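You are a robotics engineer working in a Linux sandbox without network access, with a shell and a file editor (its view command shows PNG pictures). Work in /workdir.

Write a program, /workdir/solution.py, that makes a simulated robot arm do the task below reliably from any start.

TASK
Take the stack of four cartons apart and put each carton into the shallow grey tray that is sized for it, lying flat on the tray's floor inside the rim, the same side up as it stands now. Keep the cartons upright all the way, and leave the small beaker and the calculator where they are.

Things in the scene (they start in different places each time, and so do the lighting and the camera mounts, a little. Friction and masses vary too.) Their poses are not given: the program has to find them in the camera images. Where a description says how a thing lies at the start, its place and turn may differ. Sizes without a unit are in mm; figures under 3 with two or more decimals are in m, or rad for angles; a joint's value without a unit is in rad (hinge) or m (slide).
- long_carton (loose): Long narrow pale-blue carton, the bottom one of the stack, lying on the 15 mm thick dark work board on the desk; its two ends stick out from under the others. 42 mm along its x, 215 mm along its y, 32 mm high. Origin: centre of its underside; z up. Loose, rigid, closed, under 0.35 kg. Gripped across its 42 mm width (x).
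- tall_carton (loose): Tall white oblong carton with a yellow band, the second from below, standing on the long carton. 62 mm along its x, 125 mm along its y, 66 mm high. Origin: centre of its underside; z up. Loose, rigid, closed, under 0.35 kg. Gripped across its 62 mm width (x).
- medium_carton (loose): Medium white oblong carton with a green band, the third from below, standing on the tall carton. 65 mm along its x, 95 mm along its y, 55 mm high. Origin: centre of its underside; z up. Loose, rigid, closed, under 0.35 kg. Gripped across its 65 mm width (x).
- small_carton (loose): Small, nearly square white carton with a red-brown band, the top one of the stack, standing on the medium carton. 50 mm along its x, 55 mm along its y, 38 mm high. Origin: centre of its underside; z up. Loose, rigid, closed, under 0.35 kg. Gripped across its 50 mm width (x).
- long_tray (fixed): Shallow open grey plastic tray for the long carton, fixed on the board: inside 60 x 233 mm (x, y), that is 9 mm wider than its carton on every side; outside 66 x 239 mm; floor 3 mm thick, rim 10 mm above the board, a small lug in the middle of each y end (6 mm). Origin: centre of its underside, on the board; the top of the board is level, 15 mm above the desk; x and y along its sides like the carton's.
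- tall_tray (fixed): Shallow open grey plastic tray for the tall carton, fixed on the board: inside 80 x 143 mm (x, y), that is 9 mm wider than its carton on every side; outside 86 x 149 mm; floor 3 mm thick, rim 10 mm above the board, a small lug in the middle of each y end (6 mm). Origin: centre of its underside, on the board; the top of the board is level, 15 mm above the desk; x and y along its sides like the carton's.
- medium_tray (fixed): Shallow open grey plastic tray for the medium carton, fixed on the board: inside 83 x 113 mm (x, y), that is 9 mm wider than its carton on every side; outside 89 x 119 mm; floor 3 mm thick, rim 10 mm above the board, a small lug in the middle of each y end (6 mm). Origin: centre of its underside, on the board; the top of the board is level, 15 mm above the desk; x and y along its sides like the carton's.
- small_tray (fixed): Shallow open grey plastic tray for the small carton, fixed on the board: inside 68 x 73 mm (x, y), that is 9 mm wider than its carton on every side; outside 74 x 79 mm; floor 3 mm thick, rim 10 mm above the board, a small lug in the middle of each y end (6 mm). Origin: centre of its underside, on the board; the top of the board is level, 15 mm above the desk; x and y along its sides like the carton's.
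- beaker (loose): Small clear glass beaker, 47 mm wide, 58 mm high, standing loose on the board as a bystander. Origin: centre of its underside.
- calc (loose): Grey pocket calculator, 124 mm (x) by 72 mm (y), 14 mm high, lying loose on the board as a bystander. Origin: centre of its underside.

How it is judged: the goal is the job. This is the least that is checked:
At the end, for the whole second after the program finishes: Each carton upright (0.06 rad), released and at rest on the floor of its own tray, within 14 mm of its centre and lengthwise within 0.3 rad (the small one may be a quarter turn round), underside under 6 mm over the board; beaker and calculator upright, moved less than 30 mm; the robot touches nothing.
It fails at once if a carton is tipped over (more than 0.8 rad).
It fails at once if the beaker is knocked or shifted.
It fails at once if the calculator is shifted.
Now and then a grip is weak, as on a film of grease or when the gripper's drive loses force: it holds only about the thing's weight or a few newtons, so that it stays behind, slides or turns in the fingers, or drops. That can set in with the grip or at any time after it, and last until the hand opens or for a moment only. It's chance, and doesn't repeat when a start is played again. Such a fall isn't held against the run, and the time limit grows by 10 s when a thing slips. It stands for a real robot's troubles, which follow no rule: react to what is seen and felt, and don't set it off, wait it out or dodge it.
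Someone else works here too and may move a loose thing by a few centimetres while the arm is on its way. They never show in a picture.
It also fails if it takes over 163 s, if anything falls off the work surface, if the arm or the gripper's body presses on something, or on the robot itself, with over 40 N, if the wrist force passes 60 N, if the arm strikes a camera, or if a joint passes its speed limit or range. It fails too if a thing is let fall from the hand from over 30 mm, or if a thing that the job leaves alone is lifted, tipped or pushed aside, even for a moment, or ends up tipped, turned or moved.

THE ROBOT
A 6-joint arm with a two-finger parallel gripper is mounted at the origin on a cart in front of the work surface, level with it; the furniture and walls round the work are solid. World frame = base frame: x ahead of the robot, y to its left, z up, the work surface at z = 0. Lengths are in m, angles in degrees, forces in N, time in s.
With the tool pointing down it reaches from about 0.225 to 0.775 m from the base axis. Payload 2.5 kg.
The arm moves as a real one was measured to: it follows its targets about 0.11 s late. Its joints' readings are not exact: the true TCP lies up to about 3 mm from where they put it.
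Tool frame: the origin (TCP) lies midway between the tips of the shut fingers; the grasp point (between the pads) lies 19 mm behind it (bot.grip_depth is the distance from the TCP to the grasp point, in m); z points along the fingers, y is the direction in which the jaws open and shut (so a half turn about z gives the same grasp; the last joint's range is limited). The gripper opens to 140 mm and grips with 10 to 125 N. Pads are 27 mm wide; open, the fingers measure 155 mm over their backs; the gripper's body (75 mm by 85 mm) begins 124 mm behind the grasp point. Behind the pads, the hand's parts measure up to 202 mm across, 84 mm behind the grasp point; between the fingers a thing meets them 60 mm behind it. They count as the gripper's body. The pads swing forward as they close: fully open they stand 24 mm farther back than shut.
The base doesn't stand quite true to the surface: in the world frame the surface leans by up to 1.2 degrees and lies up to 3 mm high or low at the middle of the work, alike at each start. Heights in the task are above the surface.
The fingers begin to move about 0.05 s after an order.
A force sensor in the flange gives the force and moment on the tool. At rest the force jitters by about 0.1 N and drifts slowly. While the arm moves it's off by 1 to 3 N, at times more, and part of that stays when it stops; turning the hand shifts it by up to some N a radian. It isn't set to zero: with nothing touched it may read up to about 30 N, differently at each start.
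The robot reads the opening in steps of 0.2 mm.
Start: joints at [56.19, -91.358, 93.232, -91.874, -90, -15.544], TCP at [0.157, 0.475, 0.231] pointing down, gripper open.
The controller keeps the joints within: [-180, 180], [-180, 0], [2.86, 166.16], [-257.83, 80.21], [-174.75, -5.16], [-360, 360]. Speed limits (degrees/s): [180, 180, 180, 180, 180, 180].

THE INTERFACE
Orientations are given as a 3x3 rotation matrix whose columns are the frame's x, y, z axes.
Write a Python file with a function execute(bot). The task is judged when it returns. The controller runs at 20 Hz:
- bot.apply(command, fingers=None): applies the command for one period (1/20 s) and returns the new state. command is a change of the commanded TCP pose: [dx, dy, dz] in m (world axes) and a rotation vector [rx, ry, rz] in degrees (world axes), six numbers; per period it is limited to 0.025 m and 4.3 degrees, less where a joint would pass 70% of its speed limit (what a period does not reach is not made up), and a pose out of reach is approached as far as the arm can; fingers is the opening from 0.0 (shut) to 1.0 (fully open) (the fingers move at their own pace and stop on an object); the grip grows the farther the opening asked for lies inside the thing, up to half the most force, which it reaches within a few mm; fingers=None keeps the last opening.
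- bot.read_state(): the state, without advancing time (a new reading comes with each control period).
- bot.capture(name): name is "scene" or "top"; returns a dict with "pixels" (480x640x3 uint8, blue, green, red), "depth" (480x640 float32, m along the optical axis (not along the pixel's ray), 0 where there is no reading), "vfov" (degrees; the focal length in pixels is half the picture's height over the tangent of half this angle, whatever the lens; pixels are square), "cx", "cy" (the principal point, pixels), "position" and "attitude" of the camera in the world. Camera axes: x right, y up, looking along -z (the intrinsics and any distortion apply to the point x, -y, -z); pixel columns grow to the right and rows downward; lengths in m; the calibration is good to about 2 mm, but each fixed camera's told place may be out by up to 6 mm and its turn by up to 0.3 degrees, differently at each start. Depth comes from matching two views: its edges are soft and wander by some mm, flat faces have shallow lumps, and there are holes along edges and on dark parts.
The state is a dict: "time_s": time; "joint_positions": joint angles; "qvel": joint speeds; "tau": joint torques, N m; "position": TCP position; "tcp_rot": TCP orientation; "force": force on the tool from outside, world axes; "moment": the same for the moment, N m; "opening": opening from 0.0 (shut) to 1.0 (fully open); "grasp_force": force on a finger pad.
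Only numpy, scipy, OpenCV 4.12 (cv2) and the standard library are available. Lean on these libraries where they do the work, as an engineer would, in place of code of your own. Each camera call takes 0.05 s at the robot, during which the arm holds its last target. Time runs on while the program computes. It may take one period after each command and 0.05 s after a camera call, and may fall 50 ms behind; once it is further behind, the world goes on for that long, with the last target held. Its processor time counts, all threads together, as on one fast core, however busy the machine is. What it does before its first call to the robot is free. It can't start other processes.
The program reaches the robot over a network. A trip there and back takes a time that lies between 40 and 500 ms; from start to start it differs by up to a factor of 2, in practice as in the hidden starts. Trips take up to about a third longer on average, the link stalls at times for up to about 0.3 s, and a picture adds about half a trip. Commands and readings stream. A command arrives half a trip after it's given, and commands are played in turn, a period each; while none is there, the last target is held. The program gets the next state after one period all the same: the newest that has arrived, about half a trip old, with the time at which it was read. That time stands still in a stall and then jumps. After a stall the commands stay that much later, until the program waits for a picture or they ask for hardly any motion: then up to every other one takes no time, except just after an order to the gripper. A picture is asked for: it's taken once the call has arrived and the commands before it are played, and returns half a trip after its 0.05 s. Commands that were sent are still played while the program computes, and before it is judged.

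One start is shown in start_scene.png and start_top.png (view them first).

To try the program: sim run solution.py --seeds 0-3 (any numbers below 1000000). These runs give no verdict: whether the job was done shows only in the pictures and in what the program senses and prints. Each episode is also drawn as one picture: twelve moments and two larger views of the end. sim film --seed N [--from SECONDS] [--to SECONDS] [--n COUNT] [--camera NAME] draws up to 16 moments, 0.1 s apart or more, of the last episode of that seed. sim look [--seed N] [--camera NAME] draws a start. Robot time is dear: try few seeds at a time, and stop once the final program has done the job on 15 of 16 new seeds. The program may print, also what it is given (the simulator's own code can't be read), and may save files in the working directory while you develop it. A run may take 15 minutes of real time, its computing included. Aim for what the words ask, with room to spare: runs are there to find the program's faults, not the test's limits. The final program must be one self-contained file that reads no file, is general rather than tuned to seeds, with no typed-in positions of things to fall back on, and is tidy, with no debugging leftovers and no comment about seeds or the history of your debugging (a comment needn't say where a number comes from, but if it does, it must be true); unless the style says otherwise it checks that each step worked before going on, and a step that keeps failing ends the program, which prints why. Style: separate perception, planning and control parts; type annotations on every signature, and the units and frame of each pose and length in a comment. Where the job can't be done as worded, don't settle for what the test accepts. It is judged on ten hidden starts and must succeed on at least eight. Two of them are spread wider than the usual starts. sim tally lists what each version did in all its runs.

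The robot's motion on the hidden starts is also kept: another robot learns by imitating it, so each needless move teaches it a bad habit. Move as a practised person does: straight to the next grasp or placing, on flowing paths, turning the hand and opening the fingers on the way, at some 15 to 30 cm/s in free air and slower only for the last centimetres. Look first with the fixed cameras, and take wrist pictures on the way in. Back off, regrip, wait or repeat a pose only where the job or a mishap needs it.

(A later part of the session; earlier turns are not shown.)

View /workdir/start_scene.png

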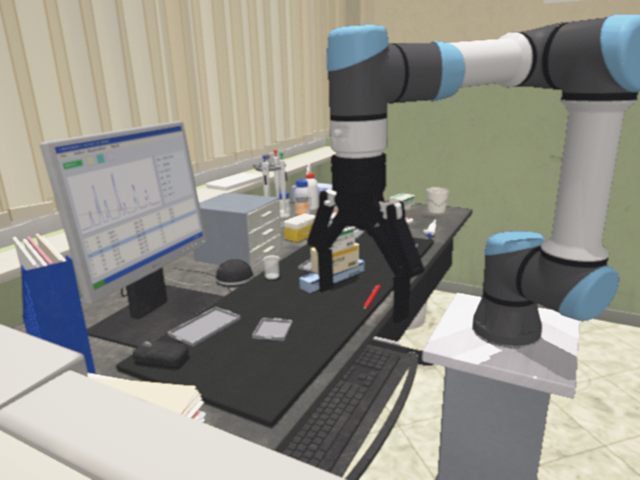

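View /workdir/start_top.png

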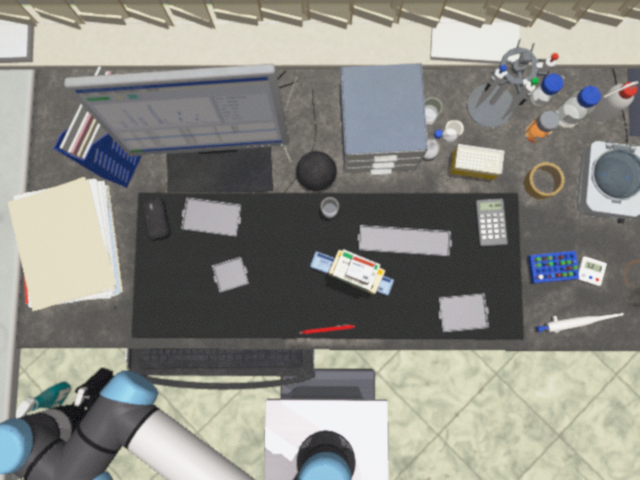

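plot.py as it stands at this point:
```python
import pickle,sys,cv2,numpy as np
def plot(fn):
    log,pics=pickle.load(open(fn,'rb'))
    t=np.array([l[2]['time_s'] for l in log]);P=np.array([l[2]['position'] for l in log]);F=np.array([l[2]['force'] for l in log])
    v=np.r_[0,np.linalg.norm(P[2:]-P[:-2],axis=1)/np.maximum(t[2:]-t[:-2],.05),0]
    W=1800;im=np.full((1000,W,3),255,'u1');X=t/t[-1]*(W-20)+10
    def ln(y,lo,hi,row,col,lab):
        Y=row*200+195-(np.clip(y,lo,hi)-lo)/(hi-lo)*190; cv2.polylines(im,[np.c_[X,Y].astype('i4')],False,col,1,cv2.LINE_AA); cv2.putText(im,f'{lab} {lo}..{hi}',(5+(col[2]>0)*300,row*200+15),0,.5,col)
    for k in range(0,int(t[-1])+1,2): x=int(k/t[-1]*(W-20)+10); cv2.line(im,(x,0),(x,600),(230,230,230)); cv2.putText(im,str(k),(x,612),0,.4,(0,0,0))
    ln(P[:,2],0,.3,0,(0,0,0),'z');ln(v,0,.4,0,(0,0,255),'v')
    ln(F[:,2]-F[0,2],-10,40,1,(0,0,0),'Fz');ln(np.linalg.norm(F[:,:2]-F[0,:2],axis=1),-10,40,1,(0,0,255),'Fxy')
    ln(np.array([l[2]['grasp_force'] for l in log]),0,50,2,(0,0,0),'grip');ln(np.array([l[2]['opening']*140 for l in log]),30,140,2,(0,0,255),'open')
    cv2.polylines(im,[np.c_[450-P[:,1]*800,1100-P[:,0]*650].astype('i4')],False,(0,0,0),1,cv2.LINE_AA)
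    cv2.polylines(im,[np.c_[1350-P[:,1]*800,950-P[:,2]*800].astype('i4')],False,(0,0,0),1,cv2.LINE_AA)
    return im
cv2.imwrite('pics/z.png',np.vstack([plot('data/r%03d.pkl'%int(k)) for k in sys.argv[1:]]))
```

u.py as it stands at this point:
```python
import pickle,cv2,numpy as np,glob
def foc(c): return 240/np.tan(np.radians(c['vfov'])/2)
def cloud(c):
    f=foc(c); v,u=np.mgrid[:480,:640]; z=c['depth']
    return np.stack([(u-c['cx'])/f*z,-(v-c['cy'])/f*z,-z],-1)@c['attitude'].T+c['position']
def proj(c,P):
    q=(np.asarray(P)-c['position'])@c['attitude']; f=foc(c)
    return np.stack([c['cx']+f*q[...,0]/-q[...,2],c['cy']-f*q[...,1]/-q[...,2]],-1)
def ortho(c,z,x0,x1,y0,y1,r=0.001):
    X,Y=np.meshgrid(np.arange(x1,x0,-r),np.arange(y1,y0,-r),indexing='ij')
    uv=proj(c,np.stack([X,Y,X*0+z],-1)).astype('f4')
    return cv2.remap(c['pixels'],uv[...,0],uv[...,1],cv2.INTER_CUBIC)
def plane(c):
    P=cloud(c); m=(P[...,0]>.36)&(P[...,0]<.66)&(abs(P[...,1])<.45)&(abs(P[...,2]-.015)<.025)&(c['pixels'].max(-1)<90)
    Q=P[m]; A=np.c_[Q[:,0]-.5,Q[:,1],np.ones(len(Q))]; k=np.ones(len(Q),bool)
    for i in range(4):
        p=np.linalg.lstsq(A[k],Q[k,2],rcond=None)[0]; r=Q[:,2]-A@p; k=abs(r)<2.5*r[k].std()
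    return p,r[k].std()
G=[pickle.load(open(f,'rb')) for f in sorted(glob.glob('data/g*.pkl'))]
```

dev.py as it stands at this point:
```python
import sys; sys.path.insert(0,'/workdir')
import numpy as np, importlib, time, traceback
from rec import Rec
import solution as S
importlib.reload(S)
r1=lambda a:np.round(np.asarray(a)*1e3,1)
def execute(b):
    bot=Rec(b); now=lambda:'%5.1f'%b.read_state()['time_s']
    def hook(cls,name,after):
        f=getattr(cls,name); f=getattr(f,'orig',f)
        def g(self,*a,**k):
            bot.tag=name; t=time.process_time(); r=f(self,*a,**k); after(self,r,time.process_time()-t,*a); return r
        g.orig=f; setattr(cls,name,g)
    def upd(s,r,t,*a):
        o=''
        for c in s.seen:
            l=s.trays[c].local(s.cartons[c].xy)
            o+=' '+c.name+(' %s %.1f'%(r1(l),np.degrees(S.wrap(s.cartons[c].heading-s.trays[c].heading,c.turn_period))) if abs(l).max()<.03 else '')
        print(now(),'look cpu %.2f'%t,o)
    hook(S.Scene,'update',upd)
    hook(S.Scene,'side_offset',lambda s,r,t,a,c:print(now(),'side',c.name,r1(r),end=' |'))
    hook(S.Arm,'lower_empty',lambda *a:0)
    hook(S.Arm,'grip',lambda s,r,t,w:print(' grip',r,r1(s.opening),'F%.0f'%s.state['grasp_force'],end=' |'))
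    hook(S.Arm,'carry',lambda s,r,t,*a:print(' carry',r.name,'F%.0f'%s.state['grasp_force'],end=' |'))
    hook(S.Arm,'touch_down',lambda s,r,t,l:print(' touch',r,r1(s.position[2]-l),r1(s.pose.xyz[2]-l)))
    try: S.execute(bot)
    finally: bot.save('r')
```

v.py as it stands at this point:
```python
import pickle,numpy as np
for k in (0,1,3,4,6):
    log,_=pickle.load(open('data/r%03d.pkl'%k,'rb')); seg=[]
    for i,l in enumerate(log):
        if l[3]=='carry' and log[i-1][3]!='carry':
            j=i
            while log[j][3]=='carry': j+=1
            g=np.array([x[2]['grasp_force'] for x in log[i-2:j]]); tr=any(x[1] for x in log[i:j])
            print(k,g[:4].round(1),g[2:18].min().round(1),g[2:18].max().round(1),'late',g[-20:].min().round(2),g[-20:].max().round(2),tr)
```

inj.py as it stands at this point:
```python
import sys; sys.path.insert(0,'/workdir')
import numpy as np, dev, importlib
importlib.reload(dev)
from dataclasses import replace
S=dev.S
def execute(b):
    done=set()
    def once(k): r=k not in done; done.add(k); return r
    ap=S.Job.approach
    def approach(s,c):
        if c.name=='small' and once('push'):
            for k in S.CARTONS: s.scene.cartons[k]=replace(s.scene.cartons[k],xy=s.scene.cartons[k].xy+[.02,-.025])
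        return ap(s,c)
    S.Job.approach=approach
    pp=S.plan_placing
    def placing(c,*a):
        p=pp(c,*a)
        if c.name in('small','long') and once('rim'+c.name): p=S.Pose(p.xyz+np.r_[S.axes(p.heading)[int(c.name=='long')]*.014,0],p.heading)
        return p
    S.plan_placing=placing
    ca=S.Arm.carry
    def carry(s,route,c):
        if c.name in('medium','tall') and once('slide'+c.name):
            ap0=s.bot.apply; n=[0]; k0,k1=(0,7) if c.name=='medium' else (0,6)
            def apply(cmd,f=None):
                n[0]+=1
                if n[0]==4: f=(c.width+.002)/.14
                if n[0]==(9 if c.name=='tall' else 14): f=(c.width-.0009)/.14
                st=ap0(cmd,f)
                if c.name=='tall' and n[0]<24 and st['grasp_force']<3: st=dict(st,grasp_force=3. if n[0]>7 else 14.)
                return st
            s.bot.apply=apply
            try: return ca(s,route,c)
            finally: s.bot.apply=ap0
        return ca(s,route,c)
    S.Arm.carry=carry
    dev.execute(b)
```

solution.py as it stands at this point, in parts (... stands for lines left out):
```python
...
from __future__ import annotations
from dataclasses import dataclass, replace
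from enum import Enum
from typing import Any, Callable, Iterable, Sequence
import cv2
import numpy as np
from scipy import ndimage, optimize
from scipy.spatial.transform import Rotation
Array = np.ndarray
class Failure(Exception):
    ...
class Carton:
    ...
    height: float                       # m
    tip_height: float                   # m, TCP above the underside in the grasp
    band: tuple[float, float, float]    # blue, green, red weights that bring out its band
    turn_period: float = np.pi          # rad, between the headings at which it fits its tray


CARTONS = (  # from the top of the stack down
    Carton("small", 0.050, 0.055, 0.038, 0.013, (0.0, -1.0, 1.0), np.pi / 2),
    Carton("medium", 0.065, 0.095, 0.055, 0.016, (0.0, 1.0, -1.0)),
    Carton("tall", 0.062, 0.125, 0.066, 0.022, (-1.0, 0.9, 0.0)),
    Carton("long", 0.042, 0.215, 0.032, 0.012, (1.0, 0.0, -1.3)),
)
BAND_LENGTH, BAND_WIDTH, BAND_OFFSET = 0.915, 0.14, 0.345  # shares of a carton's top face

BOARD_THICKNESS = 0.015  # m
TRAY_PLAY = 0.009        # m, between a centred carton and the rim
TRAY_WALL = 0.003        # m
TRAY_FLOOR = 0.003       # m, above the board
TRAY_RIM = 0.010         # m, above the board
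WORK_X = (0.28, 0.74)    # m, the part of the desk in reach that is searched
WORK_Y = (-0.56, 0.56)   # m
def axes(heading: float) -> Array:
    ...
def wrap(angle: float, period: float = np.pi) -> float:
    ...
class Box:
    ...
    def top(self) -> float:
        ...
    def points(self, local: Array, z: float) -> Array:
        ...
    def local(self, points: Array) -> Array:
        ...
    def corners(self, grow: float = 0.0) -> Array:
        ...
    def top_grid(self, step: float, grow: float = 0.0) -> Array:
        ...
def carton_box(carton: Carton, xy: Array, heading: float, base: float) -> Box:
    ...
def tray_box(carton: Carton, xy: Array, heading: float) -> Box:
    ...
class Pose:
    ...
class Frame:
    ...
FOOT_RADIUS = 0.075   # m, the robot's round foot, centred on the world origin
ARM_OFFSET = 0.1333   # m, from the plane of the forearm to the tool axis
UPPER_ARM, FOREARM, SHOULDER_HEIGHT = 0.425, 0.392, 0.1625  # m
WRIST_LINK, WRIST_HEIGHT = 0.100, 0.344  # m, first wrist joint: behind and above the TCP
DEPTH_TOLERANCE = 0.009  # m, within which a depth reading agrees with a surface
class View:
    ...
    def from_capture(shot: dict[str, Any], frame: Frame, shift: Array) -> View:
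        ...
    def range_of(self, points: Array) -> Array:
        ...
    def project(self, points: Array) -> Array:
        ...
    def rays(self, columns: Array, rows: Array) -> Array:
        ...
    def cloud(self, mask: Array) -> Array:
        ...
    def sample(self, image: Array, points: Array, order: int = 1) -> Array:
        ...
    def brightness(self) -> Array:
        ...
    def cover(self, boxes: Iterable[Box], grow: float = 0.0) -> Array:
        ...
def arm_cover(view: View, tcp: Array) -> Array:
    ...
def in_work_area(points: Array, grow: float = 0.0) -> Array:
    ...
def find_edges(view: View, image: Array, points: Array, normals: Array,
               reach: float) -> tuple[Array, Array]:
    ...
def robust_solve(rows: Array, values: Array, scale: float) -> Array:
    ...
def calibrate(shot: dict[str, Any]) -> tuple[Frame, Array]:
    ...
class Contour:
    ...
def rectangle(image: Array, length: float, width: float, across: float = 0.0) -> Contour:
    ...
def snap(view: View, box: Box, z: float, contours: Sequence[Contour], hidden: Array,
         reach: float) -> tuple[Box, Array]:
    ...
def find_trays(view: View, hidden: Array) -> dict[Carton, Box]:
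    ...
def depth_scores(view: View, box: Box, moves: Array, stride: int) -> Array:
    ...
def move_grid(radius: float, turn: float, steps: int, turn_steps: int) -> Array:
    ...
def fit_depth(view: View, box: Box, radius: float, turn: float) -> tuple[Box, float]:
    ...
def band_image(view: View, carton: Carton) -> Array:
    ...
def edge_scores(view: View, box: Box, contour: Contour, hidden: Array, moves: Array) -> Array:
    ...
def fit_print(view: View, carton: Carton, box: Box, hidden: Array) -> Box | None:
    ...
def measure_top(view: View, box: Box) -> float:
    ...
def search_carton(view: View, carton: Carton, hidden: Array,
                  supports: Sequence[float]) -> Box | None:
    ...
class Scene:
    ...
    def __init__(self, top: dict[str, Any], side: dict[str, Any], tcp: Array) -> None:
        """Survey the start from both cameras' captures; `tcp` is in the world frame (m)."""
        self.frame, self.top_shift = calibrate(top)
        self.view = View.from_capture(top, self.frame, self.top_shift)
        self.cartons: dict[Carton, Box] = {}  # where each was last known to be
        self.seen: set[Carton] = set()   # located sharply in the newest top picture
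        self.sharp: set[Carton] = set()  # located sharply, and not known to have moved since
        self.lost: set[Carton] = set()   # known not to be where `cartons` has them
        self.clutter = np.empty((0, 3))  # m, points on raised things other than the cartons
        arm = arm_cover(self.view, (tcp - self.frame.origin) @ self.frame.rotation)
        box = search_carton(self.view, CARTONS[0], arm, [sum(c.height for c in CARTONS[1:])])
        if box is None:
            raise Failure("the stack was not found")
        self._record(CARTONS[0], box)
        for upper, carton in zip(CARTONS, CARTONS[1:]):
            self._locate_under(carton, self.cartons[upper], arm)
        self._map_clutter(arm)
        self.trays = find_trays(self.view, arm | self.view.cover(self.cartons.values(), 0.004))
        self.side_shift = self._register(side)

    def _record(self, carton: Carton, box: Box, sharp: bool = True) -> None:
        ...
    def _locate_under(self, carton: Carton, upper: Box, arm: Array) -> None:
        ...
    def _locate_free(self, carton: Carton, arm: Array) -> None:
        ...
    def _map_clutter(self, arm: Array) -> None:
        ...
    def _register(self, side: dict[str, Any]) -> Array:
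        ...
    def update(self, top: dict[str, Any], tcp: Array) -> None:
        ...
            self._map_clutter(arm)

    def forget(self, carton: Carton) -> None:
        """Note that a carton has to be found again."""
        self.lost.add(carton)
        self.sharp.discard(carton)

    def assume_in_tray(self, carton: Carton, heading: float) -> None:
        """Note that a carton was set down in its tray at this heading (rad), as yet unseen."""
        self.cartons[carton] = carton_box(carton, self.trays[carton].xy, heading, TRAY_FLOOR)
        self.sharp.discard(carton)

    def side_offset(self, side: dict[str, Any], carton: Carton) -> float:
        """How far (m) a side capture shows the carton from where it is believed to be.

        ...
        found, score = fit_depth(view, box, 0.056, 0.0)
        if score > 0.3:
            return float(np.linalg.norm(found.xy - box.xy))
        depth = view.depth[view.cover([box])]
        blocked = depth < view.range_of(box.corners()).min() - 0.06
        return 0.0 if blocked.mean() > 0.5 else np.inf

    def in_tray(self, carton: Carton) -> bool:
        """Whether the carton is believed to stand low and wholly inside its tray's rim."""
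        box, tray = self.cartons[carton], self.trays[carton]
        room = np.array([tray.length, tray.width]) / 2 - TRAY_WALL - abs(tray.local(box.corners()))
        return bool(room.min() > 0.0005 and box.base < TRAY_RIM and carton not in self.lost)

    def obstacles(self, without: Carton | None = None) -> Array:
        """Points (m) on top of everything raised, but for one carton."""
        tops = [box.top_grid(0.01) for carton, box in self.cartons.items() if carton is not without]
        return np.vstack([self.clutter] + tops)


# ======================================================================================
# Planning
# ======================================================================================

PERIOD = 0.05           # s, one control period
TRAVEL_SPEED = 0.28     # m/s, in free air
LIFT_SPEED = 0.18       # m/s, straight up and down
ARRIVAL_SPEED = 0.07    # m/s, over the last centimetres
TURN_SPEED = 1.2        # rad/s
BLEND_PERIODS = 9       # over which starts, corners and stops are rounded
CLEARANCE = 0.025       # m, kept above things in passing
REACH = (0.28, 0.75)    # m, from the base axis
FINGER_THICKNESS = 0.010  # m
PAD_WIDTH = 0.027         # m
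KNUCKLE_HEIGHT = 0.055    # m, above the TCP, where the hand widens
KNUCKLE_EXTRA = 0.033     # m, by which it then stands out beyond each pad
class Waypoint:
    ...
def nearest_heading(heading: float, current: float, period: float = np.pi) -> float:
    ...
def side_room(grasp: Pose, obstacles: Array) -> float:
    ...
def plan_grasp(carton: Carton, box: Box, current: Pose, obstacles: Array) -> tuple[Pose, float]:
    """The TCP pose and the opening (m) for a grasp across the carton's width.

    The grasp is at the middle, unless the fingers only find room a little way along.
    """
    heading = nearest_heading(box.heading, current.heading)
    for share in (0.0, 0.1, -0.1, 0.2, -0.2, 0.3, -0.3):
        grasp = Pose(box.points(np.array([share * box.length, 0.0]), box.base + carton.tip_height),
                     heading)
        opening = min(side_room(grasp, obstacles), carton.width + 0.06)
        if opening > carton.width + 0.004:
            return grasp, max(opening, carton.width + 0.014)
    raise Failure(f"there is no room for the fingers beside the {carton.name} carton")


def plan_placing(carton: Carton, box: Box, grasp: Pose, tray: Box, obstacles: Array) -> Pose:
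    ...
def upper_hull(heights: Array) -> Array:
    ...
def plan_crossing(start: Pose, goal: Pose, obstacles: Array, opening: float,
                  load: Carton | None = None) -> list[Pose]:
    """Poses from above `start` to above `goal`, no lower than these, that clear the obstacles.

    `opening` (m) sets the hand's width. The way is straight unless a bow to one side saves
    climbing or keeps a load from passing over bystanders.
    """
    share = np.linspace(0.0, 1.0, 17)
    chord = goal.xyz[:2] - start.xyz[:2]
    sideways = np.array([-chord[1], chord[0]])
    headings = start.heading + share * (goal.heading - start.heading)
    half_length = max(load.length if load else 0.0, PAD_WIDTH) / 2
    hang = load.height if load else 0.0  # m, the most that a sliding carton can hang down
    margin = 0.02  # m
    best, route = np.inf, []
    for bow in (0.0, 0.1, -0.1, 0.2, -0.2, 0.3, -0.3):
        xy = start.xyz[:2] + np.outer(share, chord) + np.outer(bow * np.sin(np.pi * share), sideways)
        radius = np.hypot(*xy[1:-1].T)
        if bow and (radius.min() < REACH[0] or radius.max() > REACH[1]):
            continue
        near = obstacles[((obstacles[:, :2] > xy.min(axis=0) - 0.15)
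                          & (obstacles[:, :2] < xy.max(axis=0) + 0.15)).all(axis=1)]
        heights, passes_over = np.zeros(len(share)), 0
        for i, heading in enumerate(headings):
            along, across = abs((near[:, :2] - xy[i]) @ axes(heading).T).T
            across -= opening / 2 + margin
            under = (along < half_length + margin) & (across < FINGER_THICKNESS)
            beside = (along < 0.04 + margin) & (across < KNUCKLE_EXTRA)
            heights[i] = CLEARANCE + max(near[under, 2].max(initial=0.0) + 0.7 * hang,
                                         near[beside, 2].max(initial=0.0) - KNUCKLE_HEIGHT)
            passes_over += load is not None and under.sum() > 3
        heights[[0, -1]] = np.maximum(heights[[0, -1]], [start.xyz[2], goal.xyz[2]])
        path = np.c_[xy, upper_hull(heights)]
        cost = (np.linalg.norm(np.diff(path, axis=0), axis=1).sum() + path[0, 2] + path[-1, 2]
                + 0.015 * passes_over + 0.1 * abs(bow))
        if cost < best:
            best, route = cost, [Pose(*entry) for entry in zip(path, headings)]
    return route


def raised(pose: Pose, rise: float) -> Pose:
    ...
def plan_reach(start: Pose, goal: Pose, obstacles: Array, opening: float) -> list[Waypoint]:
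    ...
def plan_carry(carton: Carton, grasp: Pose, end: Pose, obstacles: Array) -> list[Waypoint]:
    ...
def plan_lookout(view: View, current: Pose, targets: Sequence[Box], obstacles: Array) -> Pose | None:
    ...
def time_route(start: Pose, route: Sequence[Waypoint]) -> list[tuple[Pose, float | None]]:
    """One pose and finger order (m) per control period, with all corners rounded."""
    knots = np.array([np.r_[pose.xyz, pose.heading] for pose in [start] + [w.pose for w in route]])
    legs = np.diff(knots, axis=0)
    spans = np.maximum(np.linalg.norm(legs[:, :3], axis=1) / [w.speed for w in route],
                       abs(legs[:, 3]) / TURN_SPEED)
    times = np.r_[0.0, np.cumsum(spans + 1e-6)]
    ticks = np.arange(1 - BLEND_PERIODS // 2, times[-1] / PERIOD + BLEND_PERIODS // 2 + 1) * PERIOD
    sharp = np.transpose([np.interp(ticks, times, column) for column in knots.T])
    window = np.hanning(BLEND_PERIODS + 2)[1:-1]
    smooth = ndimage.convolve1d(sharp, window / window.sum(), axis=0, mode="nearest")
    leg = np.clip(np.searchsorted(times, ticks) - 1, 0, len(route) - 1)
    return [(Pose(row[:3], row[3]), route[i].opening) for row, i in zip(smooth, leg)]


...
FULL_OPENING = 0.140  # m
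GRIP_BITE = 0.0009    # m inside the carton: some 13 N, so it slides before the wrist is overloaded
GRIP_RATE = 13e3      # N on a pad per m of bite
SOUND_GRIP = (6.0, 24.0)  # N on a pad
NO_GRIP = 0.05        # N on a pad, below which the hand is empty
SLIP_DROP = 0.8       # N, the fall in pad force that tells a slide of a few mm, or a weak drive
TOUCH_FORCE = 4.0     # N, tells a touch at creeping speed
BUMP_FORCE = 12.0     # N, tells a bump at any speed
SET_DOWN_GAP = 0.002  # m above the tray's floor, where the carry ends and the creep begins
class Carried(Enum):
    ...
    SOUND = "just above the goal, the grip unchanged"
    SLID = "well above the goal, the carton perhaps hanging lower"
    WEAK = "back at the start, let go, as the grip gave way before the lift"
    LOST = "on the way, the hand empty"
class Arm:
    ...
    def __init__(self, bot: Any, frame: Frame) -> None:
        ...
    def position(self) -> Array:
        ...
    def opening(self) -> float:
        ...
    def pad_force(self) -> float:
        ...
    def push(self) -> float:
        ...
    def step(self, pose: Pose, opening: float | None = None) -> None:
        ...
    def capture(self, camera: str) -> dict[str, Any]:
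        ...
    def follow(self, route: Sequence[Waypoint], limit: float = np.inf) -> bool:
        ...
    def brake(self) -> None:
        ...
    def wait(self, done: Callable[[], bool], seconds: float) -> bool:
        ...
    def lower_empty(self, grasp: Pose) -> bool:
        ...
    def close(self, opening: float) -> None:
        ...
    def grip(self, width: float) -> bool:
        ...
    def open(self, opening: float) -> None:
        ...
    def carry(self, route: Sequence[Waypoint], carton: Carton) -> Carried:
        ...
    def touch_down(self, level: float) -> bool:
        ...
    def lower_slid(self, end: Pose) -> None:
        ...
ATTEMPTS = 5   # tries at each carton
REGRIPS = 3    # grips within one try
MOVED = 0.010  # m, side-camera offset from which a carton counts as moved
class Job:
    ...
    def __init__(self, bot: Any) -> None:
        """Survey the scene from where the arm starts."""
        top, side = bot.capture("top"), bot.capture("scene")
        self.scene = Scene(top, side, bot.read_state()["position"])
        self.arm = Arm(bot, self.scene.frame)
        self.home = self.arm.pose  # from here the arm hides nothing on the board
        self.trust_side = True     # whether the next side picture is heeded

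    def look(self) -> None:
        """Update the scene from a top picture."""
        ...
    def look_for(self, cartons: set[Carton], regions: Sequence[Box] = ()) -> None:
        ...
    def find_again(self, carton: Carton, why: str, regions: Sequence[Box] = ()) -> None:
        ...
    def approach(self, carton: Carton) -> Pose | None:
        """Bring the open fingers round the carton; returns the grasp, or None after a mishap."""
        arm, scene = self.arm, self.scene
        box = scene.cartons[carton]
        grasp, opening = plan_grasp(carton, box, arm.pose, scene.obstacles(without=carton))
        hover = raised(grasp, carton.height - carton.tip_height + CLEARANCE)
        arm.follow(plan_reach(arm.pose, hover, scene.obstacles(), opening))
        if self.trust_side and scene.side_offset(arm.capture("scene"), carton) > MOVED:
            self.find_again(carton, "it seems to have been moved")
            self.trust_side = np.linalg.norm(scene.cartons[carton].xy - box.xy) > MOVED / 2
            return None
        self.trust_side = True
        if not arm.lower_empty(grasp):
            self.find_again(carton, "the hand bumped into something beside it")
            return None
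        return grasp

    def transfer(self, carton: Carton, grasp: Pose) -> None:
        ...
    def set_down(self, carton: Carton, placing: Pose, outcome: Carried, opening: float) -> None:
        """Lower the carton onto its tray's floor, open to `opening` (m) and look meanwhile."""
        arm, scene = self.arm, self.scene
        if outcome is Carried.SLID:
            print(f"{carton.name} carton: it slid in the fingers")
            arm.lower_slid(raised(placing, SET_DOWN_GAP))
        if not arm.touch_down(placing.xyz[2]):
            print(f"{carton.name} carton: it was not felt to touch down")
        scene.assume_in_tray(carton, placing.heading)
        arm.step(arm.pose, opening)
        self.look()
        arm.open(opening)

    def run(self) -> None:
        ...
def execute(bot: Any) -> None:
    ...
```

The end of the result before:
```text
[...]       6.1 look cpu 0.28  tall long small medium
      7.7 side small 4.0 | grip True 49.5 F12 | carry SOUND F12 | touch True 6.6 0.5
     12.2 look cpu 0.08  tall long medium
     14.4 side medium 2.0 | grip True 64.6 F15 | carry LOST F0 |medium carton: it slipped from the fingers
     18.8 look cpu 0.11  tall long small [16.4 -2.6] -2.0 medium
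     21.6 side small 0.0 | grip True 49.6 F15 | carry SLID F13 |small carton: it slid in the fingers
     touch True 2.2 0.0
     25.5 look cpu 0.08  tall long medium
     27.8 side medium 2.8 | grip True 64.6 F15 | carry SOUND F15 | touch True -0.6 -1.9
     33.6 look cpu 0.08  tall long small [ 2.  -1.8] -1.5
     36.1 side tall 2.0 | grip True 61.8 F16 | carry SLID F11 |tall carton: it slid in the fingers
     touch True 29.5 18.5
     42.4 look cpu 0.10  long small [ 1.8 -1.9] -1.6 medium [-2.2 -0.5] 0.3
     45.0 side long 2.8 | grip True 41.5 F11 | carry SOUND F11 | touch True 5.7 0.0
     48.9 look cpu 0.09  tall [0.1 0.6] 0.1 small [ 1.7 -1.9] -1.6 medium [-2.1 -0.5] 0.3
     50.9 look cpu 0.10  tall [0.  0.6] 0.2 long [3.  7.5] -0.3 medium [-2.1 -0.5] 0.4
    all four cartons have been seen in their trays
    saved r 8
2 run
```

```bash
cd /workdir; python3 plot.py 9 8; sim film --seed 8 --from 50 --to 53.8 --n 4 --camera scene; cat > v.py <<'E'
from u import *
import solution as S
for k in (9,8,3,4,6,1):
    log,pics=pickle.load(open('data/r%03d.pkl'%k,'rb'))
    sc=S.Scene(pics[0][1],pics[1][1],pics[1][3]['position'])
    for c in S.CARTONS: sc.assume_in_tray(c,sc.trays[c].heading)
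    name,shot,i,st=pics[-1]; sc.update(shot,(st['position']-sc.frame.origin)@sc.frame.rotation); o=''
    for c in sc.seen:
        b=sc.cartons[c]; P=sc.view.cloud(sc.view.cover([S.replace(b,base=b.top,height=0.)],-.009)); p=np.linalg.lstsq(np.c_[b.local(P),np.ones(len(P))],P[:,2]-b.top,rcond=None)[0]
        o+=f' | {c.name} {p[0]:.2f} {p[1]:.2f} {p[2]*1e3:.1f}'
    print(k,o)
E
python3 v.py
```

View /workdir/pics/z.png

```text
picture: /workdir/pics/part_2_8.png
9  | long -0.04 0.26 1.4 | tall 0.04 0.05 -0.6 | small -0.32 0.27 -2.1 | medium 0.02 0.00 -0.5
8  | long -0.03 -0.32 2.8 | tall -0.01 0.00 -0.2 | medium -0.05 0.05 -1.5
3  | long -0.01 -0.01 -0.2 | tall 0.01 -0.00 -0.3 | small -0.03 0.14 0.4 | medium 0.04 0.05 0.3
4  | long 0.02 -0.02 -1.9 | tall -0.03 0.06 -1.0 | small 0.07 0.11 0.3 | medium 0.02 0.00 -0.9
6  | long -0.02 -0.04 -2.1 | tall 0.00 0.03 -1.4 | small 0.08 -0.11 0.1 | medium 0.04 -0.06 -0.7
1  | long 0.01 -0.04 -0.1 | tall 0.04 0.01 -3.3 | small 0.06 0.04 -4.1 | medium 0.03 -0.01 -1.3
```

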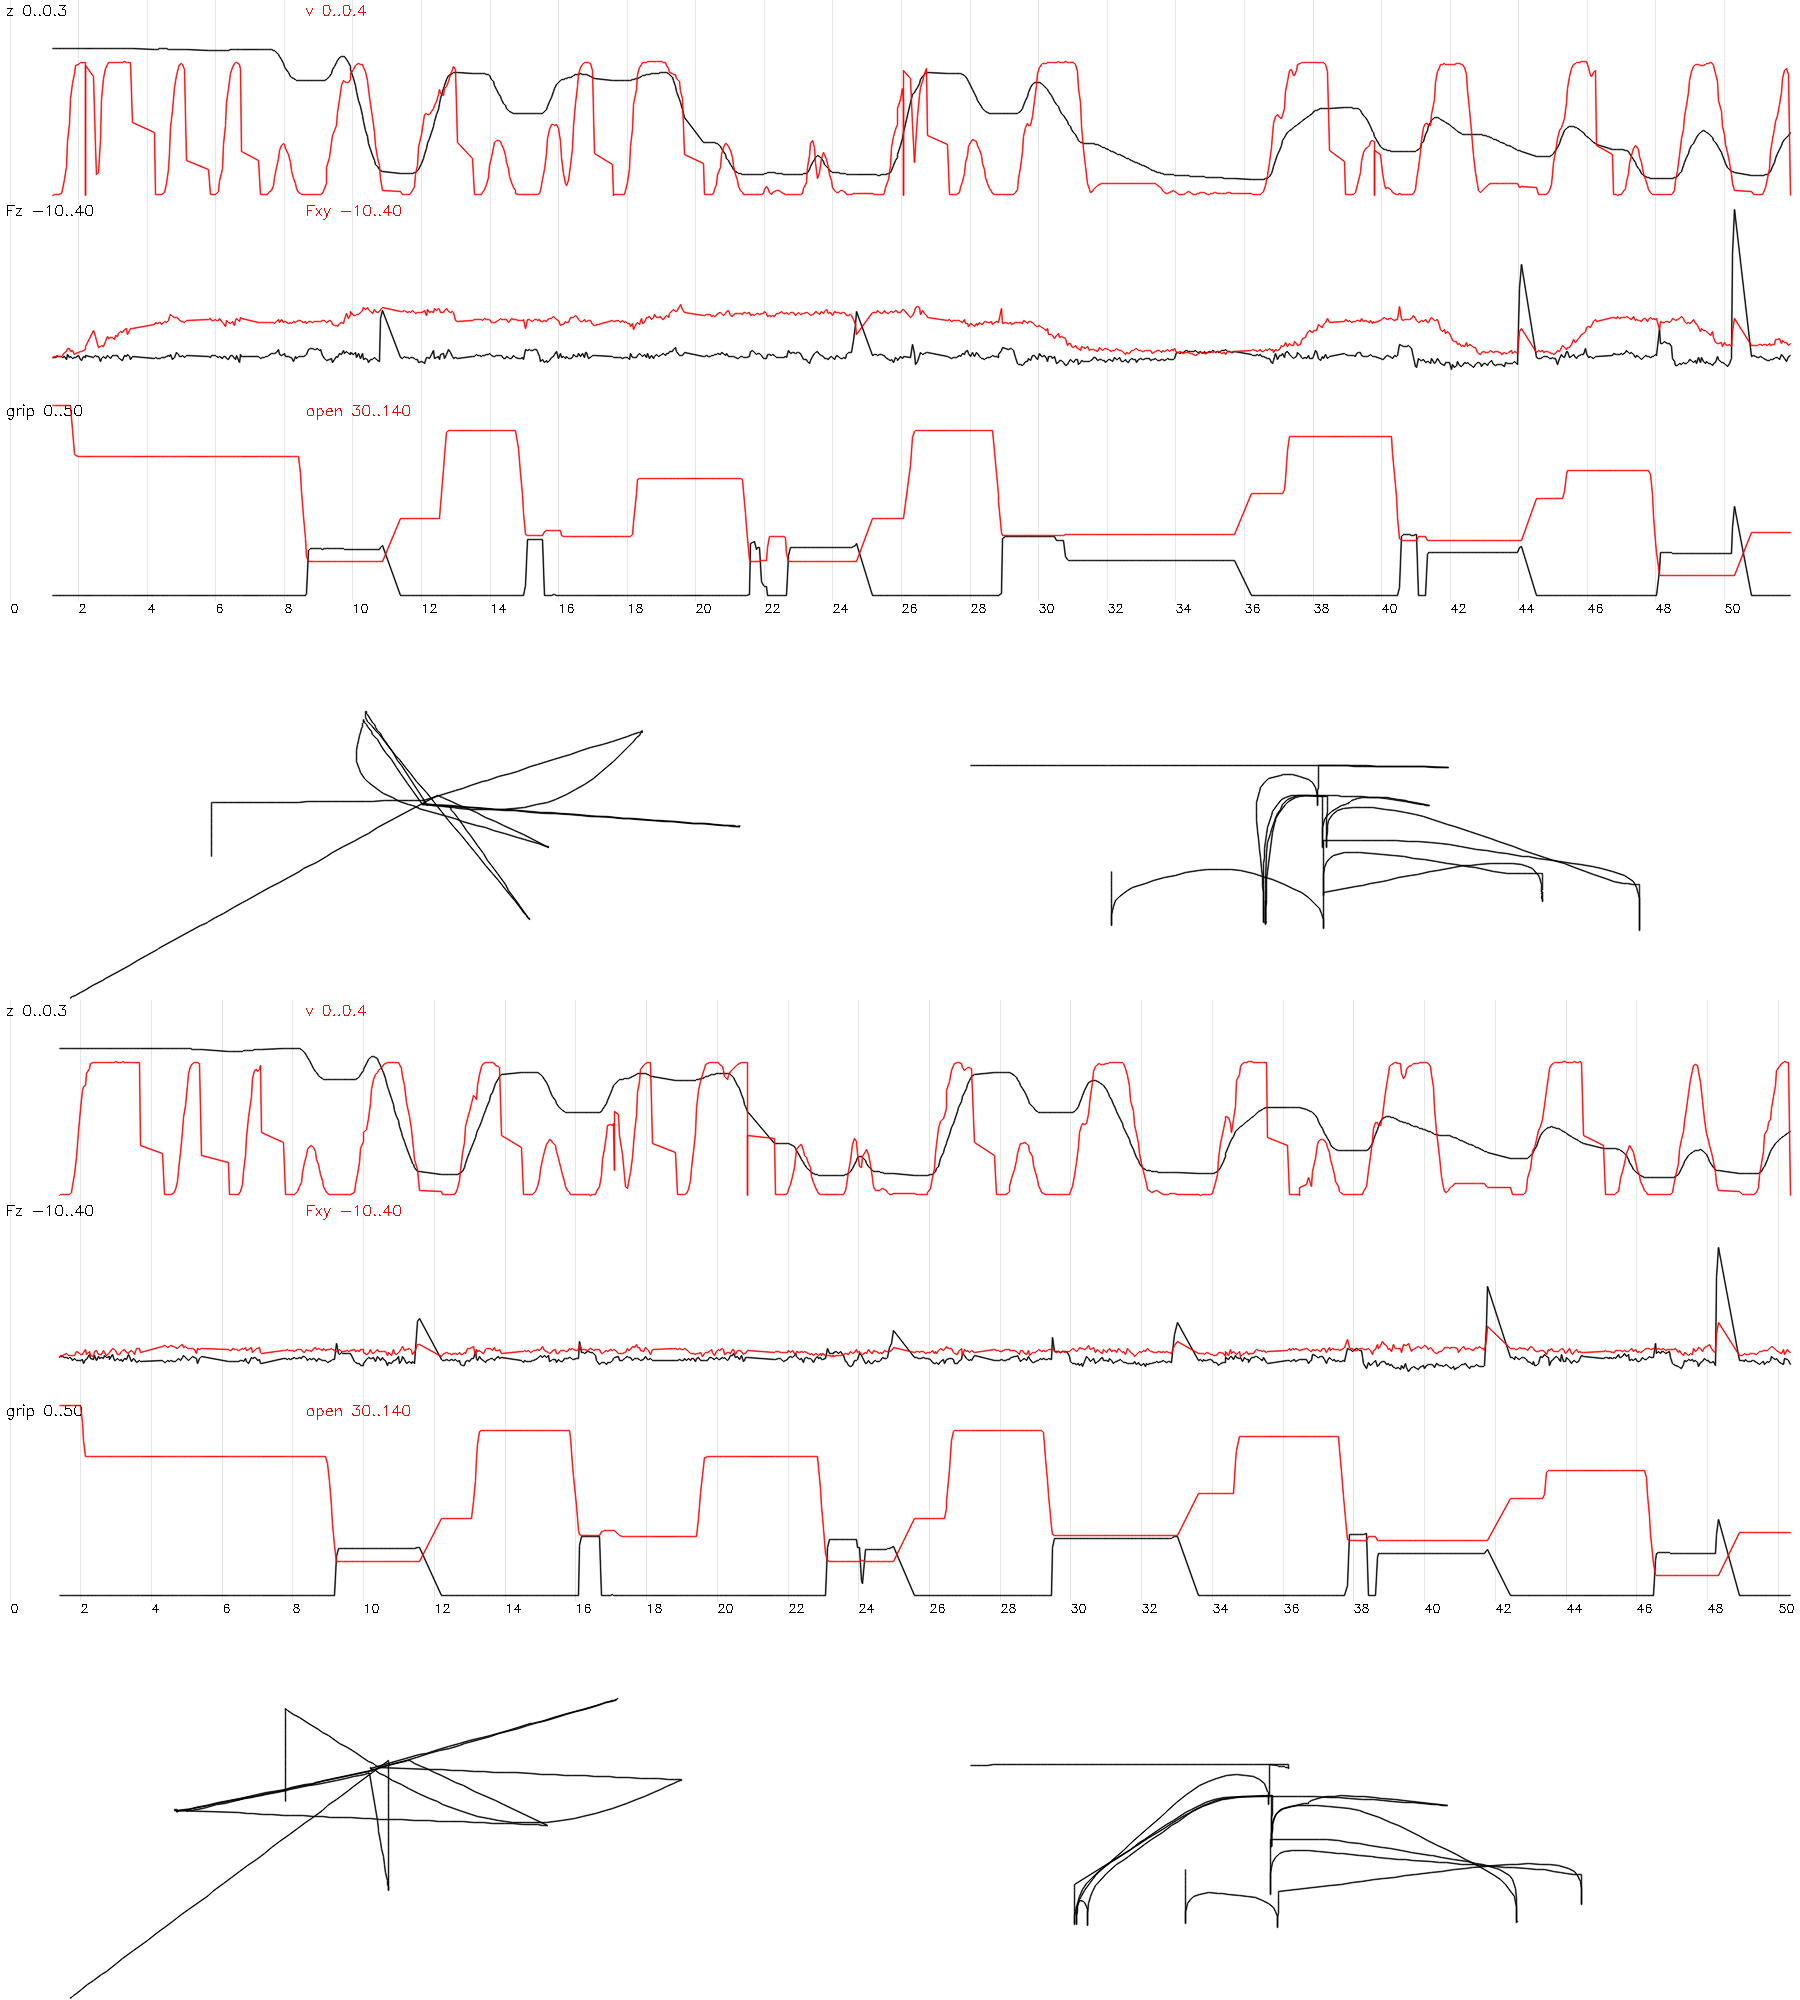

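```bash
cd /workdir; python3 - <<'E'
s=open('solution.py').read()
def rep(a,b):
    global s
    assert s.count(a)==1,a
    s=s.replace(a,b)
rep("0.038, 0.013,","0.038, 0.014,"); rep("0.032, 0.012,","0.032, 0.014,")
rep('''        self.clutter = np.empty((0, 3))''','''        self.may_lean = dict.fromkeys(CARTONS, (True, True))  # on an end rim, on a side rim
        self.clutter = np.empty((0, 3))''')
rep('''        self.lost.add(carton)
        self.sharp.discard(carton)
''','''        self.lost.add(carton)
        self.sharp.discard(carton)
        self.may_lean[carton] = (True, True)
''')
rep('''    def assume_in_tray(self, carton: Carton, heading: float) -> None:
        """Note that a carton was set down in its tray at this heading (rad), as yet unseen."""
''','''    def assume_in_tray(self, carton: Carton, heading: float, may_lean: tuple[bool, bool]) -> None:
        """Note that a carton was set down in its tray at this heading (rad), as yet unseen."""
        self.may_lean[carton] = may_lean
''')
a=s.index("    def in_tray(self"); b=s.index("    def obstacles(")
s=s[:a]+'''    def in_tray(self, carton: Carton) -> bool:
        """Whether the carton is believed to stand on its tray's floor, inside the rim.

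        A carton with one edge up on the rim leans its top towards the tray's middle. Unless
        touch has ruled that out, the top must therefore be seen that much farther inside.
        """
        box, tray = self.cartons[carton], self.trays[carton]
        lean = box.height * (TRAY_RIM - TRAY_FLOOR) / np.array([box.length, box.width])
        length, width = [box.length, box.width] + 2 * lean * self.may_lean[carton]
        corners = tray.local(replace(box, length=length, width=width).corners())
        room = np.array([tray.length, tray.width]) / 2 - TRAY_WALL - abs(corners)
        return bool(room.min() > 0.0005 and box.base < TRAY_RIM and carton not in self.lost)

'''+s[b:]
rep('''        scene.assume_in_tray(carton, placing.heading)
''','''        if outcome is Carried.SLID or arm.pad_force < NO_GRIP:
            may_lean = (True, arm.pad_force < NO_GRIP)  # the jaws still fix it sideways
        else:
            may_lean = (arm.position[2] > placing.xyz[2] + (TRAY_RIM - TRAY_FLOOR) / 2,) * 2
        scene.assume_in_tray(carton, placing.heading, may_lean)
''')
rep('''        radius = np.hypot(*xy[1:-1].T)
        if bow and (radius.min() < REACH[0] or radius.max() > REACH[1]):
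            continue
''','''        radius = np.hypot(*xy.T)
        out_of_reach = (max(min(REACH[0], radius[0], radius[-1]) - radius.min(), 0.0)
                        + max(radius.max() - max(REACH[1], radius[0], radius[-1]), 0.0))
''')
rep("+ 0.015 * passes_over + 0.1 * abs(bow))","+ 0.015 * passes_over + 0.1 * abs(bow) + 20 * out_of_reach)")
rep('''    spans = np.maximum(np.linalg.norm(legs[:, :3], axis=1) / [w.speed for w in route],
                       abs(legs[:, 3]) / TURN_SPEED)
''','''    pans = np.diff(np.arctan2(knots[:, 1], knots[:, 0]))
    spans = np.max([np.linalg.norm(legs[:, :3], axis=1) / [w.speed for w in route],
                    abs(legs[:, 3]) / TURN_SPEED, abs(legs[:, 3] - pans) / WRIST_SPEED], axis=0)
''')
rep("TURN_SPEED = 1.2        # rad/s\n","TURN_SPEED = 1.2        # rad/s, of the tool\nWRIST_SPEED = 1.7       # rad/s, of the last joint\n")
rep("carton.width + 0.06)\n        if opening","carton.width + 0.05)\n        if opening")
rep('''        self.trust_side = True
        if not arm.lower''','''        self.trust_side = True
        if not arm.wait(lambda: np.linalg.norm(arm.position - hover.xyz) < 0.006, 2.0):
            raise Failure(f"the arm does not reach the {carton.name} carton")
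        if not arm.lower''')
open('solution.py','w').write(s)
d=open('inj.py').read()
a=d.index("    ap=S.Job.approach"); b=d.index("    pp=S.plan_placing"); d=d[:a]+d[b:]
a=d.index("    ca=S.Arm.carry"); b=d.index("    dev.execute"); d=d[:a]+d[b:]
d=d.replace("if c.name in('small','long') and","if c.name in('medium','tall','long') and").replace("int(c.name=='long')]*.014","int(c.name!='medium')]*.013")
open('inj2.py','w').write(d)
E
sim run inj2.py --seeds 10 | grep -v drawn;  sim run dev.py --seeds 11-16 | grep -v drawn; ls -t pics | head
```

```text
seed 10: ran (68.58 s, 1.02 s of it while the program computed)
  peaks (forces smoothed over 0.04 s; joint_speed as a share of its limit): {'wrist_N': 43.53, 'joint_speed': 0.4}
  printed:
      4.4 side small 6.3 | grip True 49.5 F12 | carry SOUND F12 | touch True -0.5 -1.5
      9.7 look cpu 0.01 
     12.3 side medium 2.8 | grip True 64.7 F16 | carry SOUND F16 | touch True 7.2 1.0
     16.9 look cpu 0.10  long tall small [-1.3 -2.3] -1.6
     19.1 side tall 2.0 | grip True 61.6 F16 | carry SOUND F16 | touch True 4.8 0.5
     23.6 look cpu 0.07  long medium [10.6  2. ] -0.2
     26.8 side medium 7.2 | grip True 64.7 F16 | carry SOUND F16 | touch True 0.1 -1.3
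     30.7 look cpu 0.10  long tall [1.8 6.8] -0.6 small [-1.4 -2.3] -1.4
     33.9 side tall 2.8 | grip True 65.6 F25 | carry SLID F23 |tall carton: it slid in the fingers
     touch True 0.2 -1.2
     40.5 look cpu 0.07  long medium [4.  2.2] -0.7
     42.8 side long 2.8 | grip True 41.5 F11 | carry SOUND F11 | touch True 4.0 0.5
     47.5 look cpu 0.09  tall [-0.7  5.1] 0.0 small [-1.4 -2.3] -1.4 medium [4.  2.2] -0.6
     49.1 look cpu 0.13  long [8.9 8.8] -0.0 tall [-0.7  5.1] -0.0 small [-1.3 -2.3] -1.8 medium [4.1 2.2] -0.7
     50.4 side long 8.9 | grip True 43.8 F22 | carry SLID F21 |long carton: it slid in the fingers
     touch True 0.1 -1.3
     55.9 look cpu 0.09  tall [-0.7  5.1] -0.1 small [-1.4 -2.1] -1.7 medium [4.  2.2] -0.8
     57.6 look cpu 0.13  long [-8.6  2.1] 0.2 tall [-0.7  5.1] -0.1 small [-1.4 -2. ] -1.3 medium [4.  2.2] -0.7
     59.0 side long 4.5 | grip True 41.5 F10 | carry SOUND F10 | touch True 0.0 -1.3
     62.5 look cpu 0.09  tall [-0.7  5.1] -0.0 small [-1.4 -2.1] -1.7 medium [3.9 2.2] -0.6
     64.3 look cpu 0.15  long [9.1 0.7] -0.5 tall [-0.7  5. ] -0.1 small [-1.3 -2.2] -1.9 medium [4.  2.2] -0.7
     65.7 side long 10.8 |long carton: it seems to have been moved
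     67.1 look cpu 0.13  long [-1.   0.5] -0.5 tall [-0.8  5.1] -0.1 small [-1.4 -2.3] -1.9 medium [4.  2.2] -0.6
    all four cartons have been seen in their trays
    saved r 10
1 run
seed 11: ran (41.42 s, 0.84 s of it while the program computed)
  peaks (forces smoothed over 0.04 s; joint_speed as a share of its limit): {'wrist_N': 18.16, 'joint_speed': 0.37}
  printed:
      4.7 side small 6.3 | grip True 49.5 F12 | carry SOUND F12 | touch True -0.1 -1.4
     10.3 look cpu 0.11  medium tall long
     12.7 side medium 4.5 | grip True 64.6 F14 | carry SOUND F15 | touch True -0.3 -1.6
     18.6 look cpu 0.10  tall small [-1.1  1.8] 0.6 long
     21.0 side tall 2.0 | grip True 61.6 F15 | carry SOUND F16 | touch True 0.6 -0.6
     26.7 look cpu 0.10  medium [-0.2  0.9] 0.1 long small [-1.1  1.8] 0.8
     29.6 side long inf |long carton: it seems to have been moved
     31.3 look cpu 0.13  medium [-0.2  0.9] 0.0 tall [-1.5  1.4] 0.0 small [-1.1  1.8] 0.7 long
     grip True 41.5 F11 | carry SOUND F11 | touch True 0.9 -0.1
     37.8 look cpu 0.06  medium [-0.2  0.5] 0.1 small [-1.   1.8] 0.7
     39.9 look cpu 0.12  medium [-0.2  0.5] 0.1 long [-2.   1.2] 0.3 small [-1.1  1.8] 0.7
    all four cartons have been seen in their trays
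    saved r 14
seed 12: ran (34.33 s, 0.77 s of it while the program computed)
  peaks (forces smoothed over 0.04 s; joint_speed as a share of its limit): {'wrist_N': 27.41, 'joint_speed': 0.29}
  printed:
      3.9 side small 7.2 | grip True 49.6 F12 | carry SOUND F12 | touch True -1.0 -2.3
      8.9 look cpu 0.01 
     10.9 side medium 4.0 | grip True 64.6 F15 | carry SOUND F15 | touch True -0.4 -1.6
     16.0 look cpu 0.04  small [1.7 2.3] 0.2
     18.0 side tall 2.0 | grip True 63.2 F15 | carry SOUND F14 | touch True 0.4 -0.5
     23.7 look cpu 0.10  long medium [0.5 1.8] -0.5 small [1.7 2.3] 0.3
     26.1 side long 2.0 | grip True 41.5 F11 | carry SOUND F11 | touch True 1.6 0.0
     31.0 look cpu 0.11  tall [-0.7  4.4] 3.6 medium [0.6 1.8] -0.5 small [1.7 2.3] 0.2
     32.9 look cpu 0.13  long [1.3 3.6] -0.3 tall [-0.7  4.4] 3.6 medium [0.5 1.9] -0.4 small [1.6 2.4] 0.6
    all four cartons have been seen in their trays
    saved r 13
seed 13: ran (34.24 s, 0.73 s of it while the program computed)
  peaks (forces smoothed over 0.04 s; joint_speed as a share of its limit): {'wrist_N': 19.62, 'joint_speed': 0.5}
  printed:
      4.0 side small 4.5 | grip True 49.5 F12 | carry SOUND F12 | touch True -0.4 -1.6
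      9.5 look cpu 0.10  medium tall long
     12.0 side medium 2.0 | grip True 64.7 F16 | carry SOUND F17 | touch True 0.3 -0.6
     17.1 look cpu 0.07  small [-1.3  0.5] -1.7 tall
     19.3 side tall 4.5 | grip True 61.6 F15 | carry SOUND F15 | touch True 0.1 -1.0
     24.0 look cpu 0.06  small [-1.3  0.5] -1.5 medium [-2.8  2.3] -0.1
     26.1 side long 2.0 | grip True 41.5 F11 | carry SOUND F11 | touch True 0.8 -0.1
     31.1 look cpu 0.11  small [-1.3  0.6] -1.6 tall [-2.7  2.7] -0.4 medium [-2.8  2.3] -0.1
     32.8 look cpu 0.13  small [-1.3  0.6] -1.6 tall [-2.8  2.6] -0.3 medium [-2.8  2.3] -0.1 long [-3.8  4.4] 0.3
    all four cartons have been seen in their trays
    saved r 11
seed 14: ran (36.47 s, 0.8 s of it while the program computed)
  peaks (forces smoothed over 0.04 s; joint_speed as a share of its limit): {'wrist_N': 16.11, 'joint_speed': 0.26}
  printed:
      4.4 side small inf |small carton: it seems to have been moved
      5.8 look cpu 0.10  small medium long tall
     grip True 49.5 F11 | carry SOUND F12 | touch True -0.1 -1.5
     12.3 look cpu 0.11  medium long tall
     14.8 side medium 6.3 | grip True 64.6 F14 | carry SOUND F14 | touch True 0.3 -0.9
     19.8 look cpu 0.09  small [-1.8 -1.1] -1.1 tall long
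     22.1 side tall 0.0 | grip True 61.6 F15 | carry SOUND F15 | touch True 0.2 -1.0
     26.8 look cpu 0.07  medium [0.6 1.3] 0.3 long
     28.9 side long 2.0 | grip True 41.5 F11 | carry SOUND F11 | touch True 0.4 -0.6
     33.1 look cpu 0.06  small [-1.9 -1.1] -1.0 tall [-0.7 -0. ] -0.1
     35.1 look cpu 0.10  small [-1.7 -1.1] -1.2 medium [0.4 1.3] 0.2 long [0.4 1.8] -0.1
    all four cartons have been seen in their trays
    saved r 12
seed 15: ran (41.13 s, 0.83 s of it while the program computed)
  peaks (forces smoothed over 0.04 s; joint_speed as a share of its limit): {'wrist_N': 25.19, 'joint_speed': 0.35}
  printed:
      3.9 side small 2.0 | grip True 49.5 F12 | carry SOUND F12 | touch True 0.3 -0.9
      9.0 look cpu 0.09  long medium tall
     11.6 side medium 6.3 | grip True 64.6 F15 | carry SOUND F15 | touch True 0.8 -0.4
     16.8 look cpu 0.09  long small [ 0.5 -0.2] 0.2 tall
     19.4 side tall 2.0 | grip True 61.6 F16 | carry LOST F0 |tall carton: it slipped from the fingers
     23.7 look cpu 0.12  long small [ 0.1 -0. ] 1.0 medium [-0.5 -0.6] 0.3 tall
     25.4 side tall 2.0 | grip True 61.6 F16 | carry SOUND F16 | touch True -0.9 -2.1
     30.9 look cpu 0.09  long small [ 0.2 -0. ] 0.3 medium [-0.5 -0.6] 0.4
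     33.5 side long 2.0 | grip True 41.5 F11 | carry SOUND F11 | touch True -0.1 -1.4
     37.8 look cpu 0.09  small [ 0. -0.] 0.8 medium [-0.6 -0.6] 0.4 tall [0.  0.7] -0.1
     39.7 look cpu 0.10  long [ 0.5 -0.2] -0.1 small [ 0.2 -0. ] 0.3 medium [-0.6 -0.6] 0.4
    all four cartons have been seen in their trays
    saved r 16
seed 16: ran (35.38 s, 0.62 s of it while the program computed)
  peaks (forces smoothed over 0.04 s; joint_speed as a share of its limit): {'wrist_N': 29.3, 'joint_speed': 0.37}
  printed:
      4.3 side small 6.3 | grip True 49.5 F12 | carry SOUND F12 | touch True -1.0 -2.3
      9.6 look cpu 0.13  medium tall long
     11.8 side medium 8.2 | grip True 64.6 F15 | carry SOUND F15 | touch True 1.1 -0.0
     16.6 look cpu 0.03  small [-1.6  0.8] -0.9
     18.9 side tall 4.5 | grip True 63.2 F15 | carry SOUND F15 | touch True -0.9 -2.1
     25.0 look cpu 0.09  medium [-0.6  0.8] 0.6 small [-1.1  0.8] -0.6 long
     27.2 side long 8.5 | grip True 41.5 F11 | carry SOUND F11 | touch True 2.3 0.0
     32.2 look cpu 0.09  medium [-0.8  0.7] 0.5 small [-1.7  0.9] -0.9 tall [0.6 1.1] 4.0
     34.0 look cpu 0.13  medium [-0.8  0.7] 0.5 small [-1.3  0.8] -0.9 long [1.4 1.2] -0.3 tall [0.6 1.2] 4.1
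    all four cartons have been seen in their trays
    saved r 15
6 run
film_31_16.png
film_31_15.png
film_31_14.png
film_31_13.png
film_31_12.png
film_31_11.png
film_25_10.png
part_2_8.png
z.png
film_24_9.png
```

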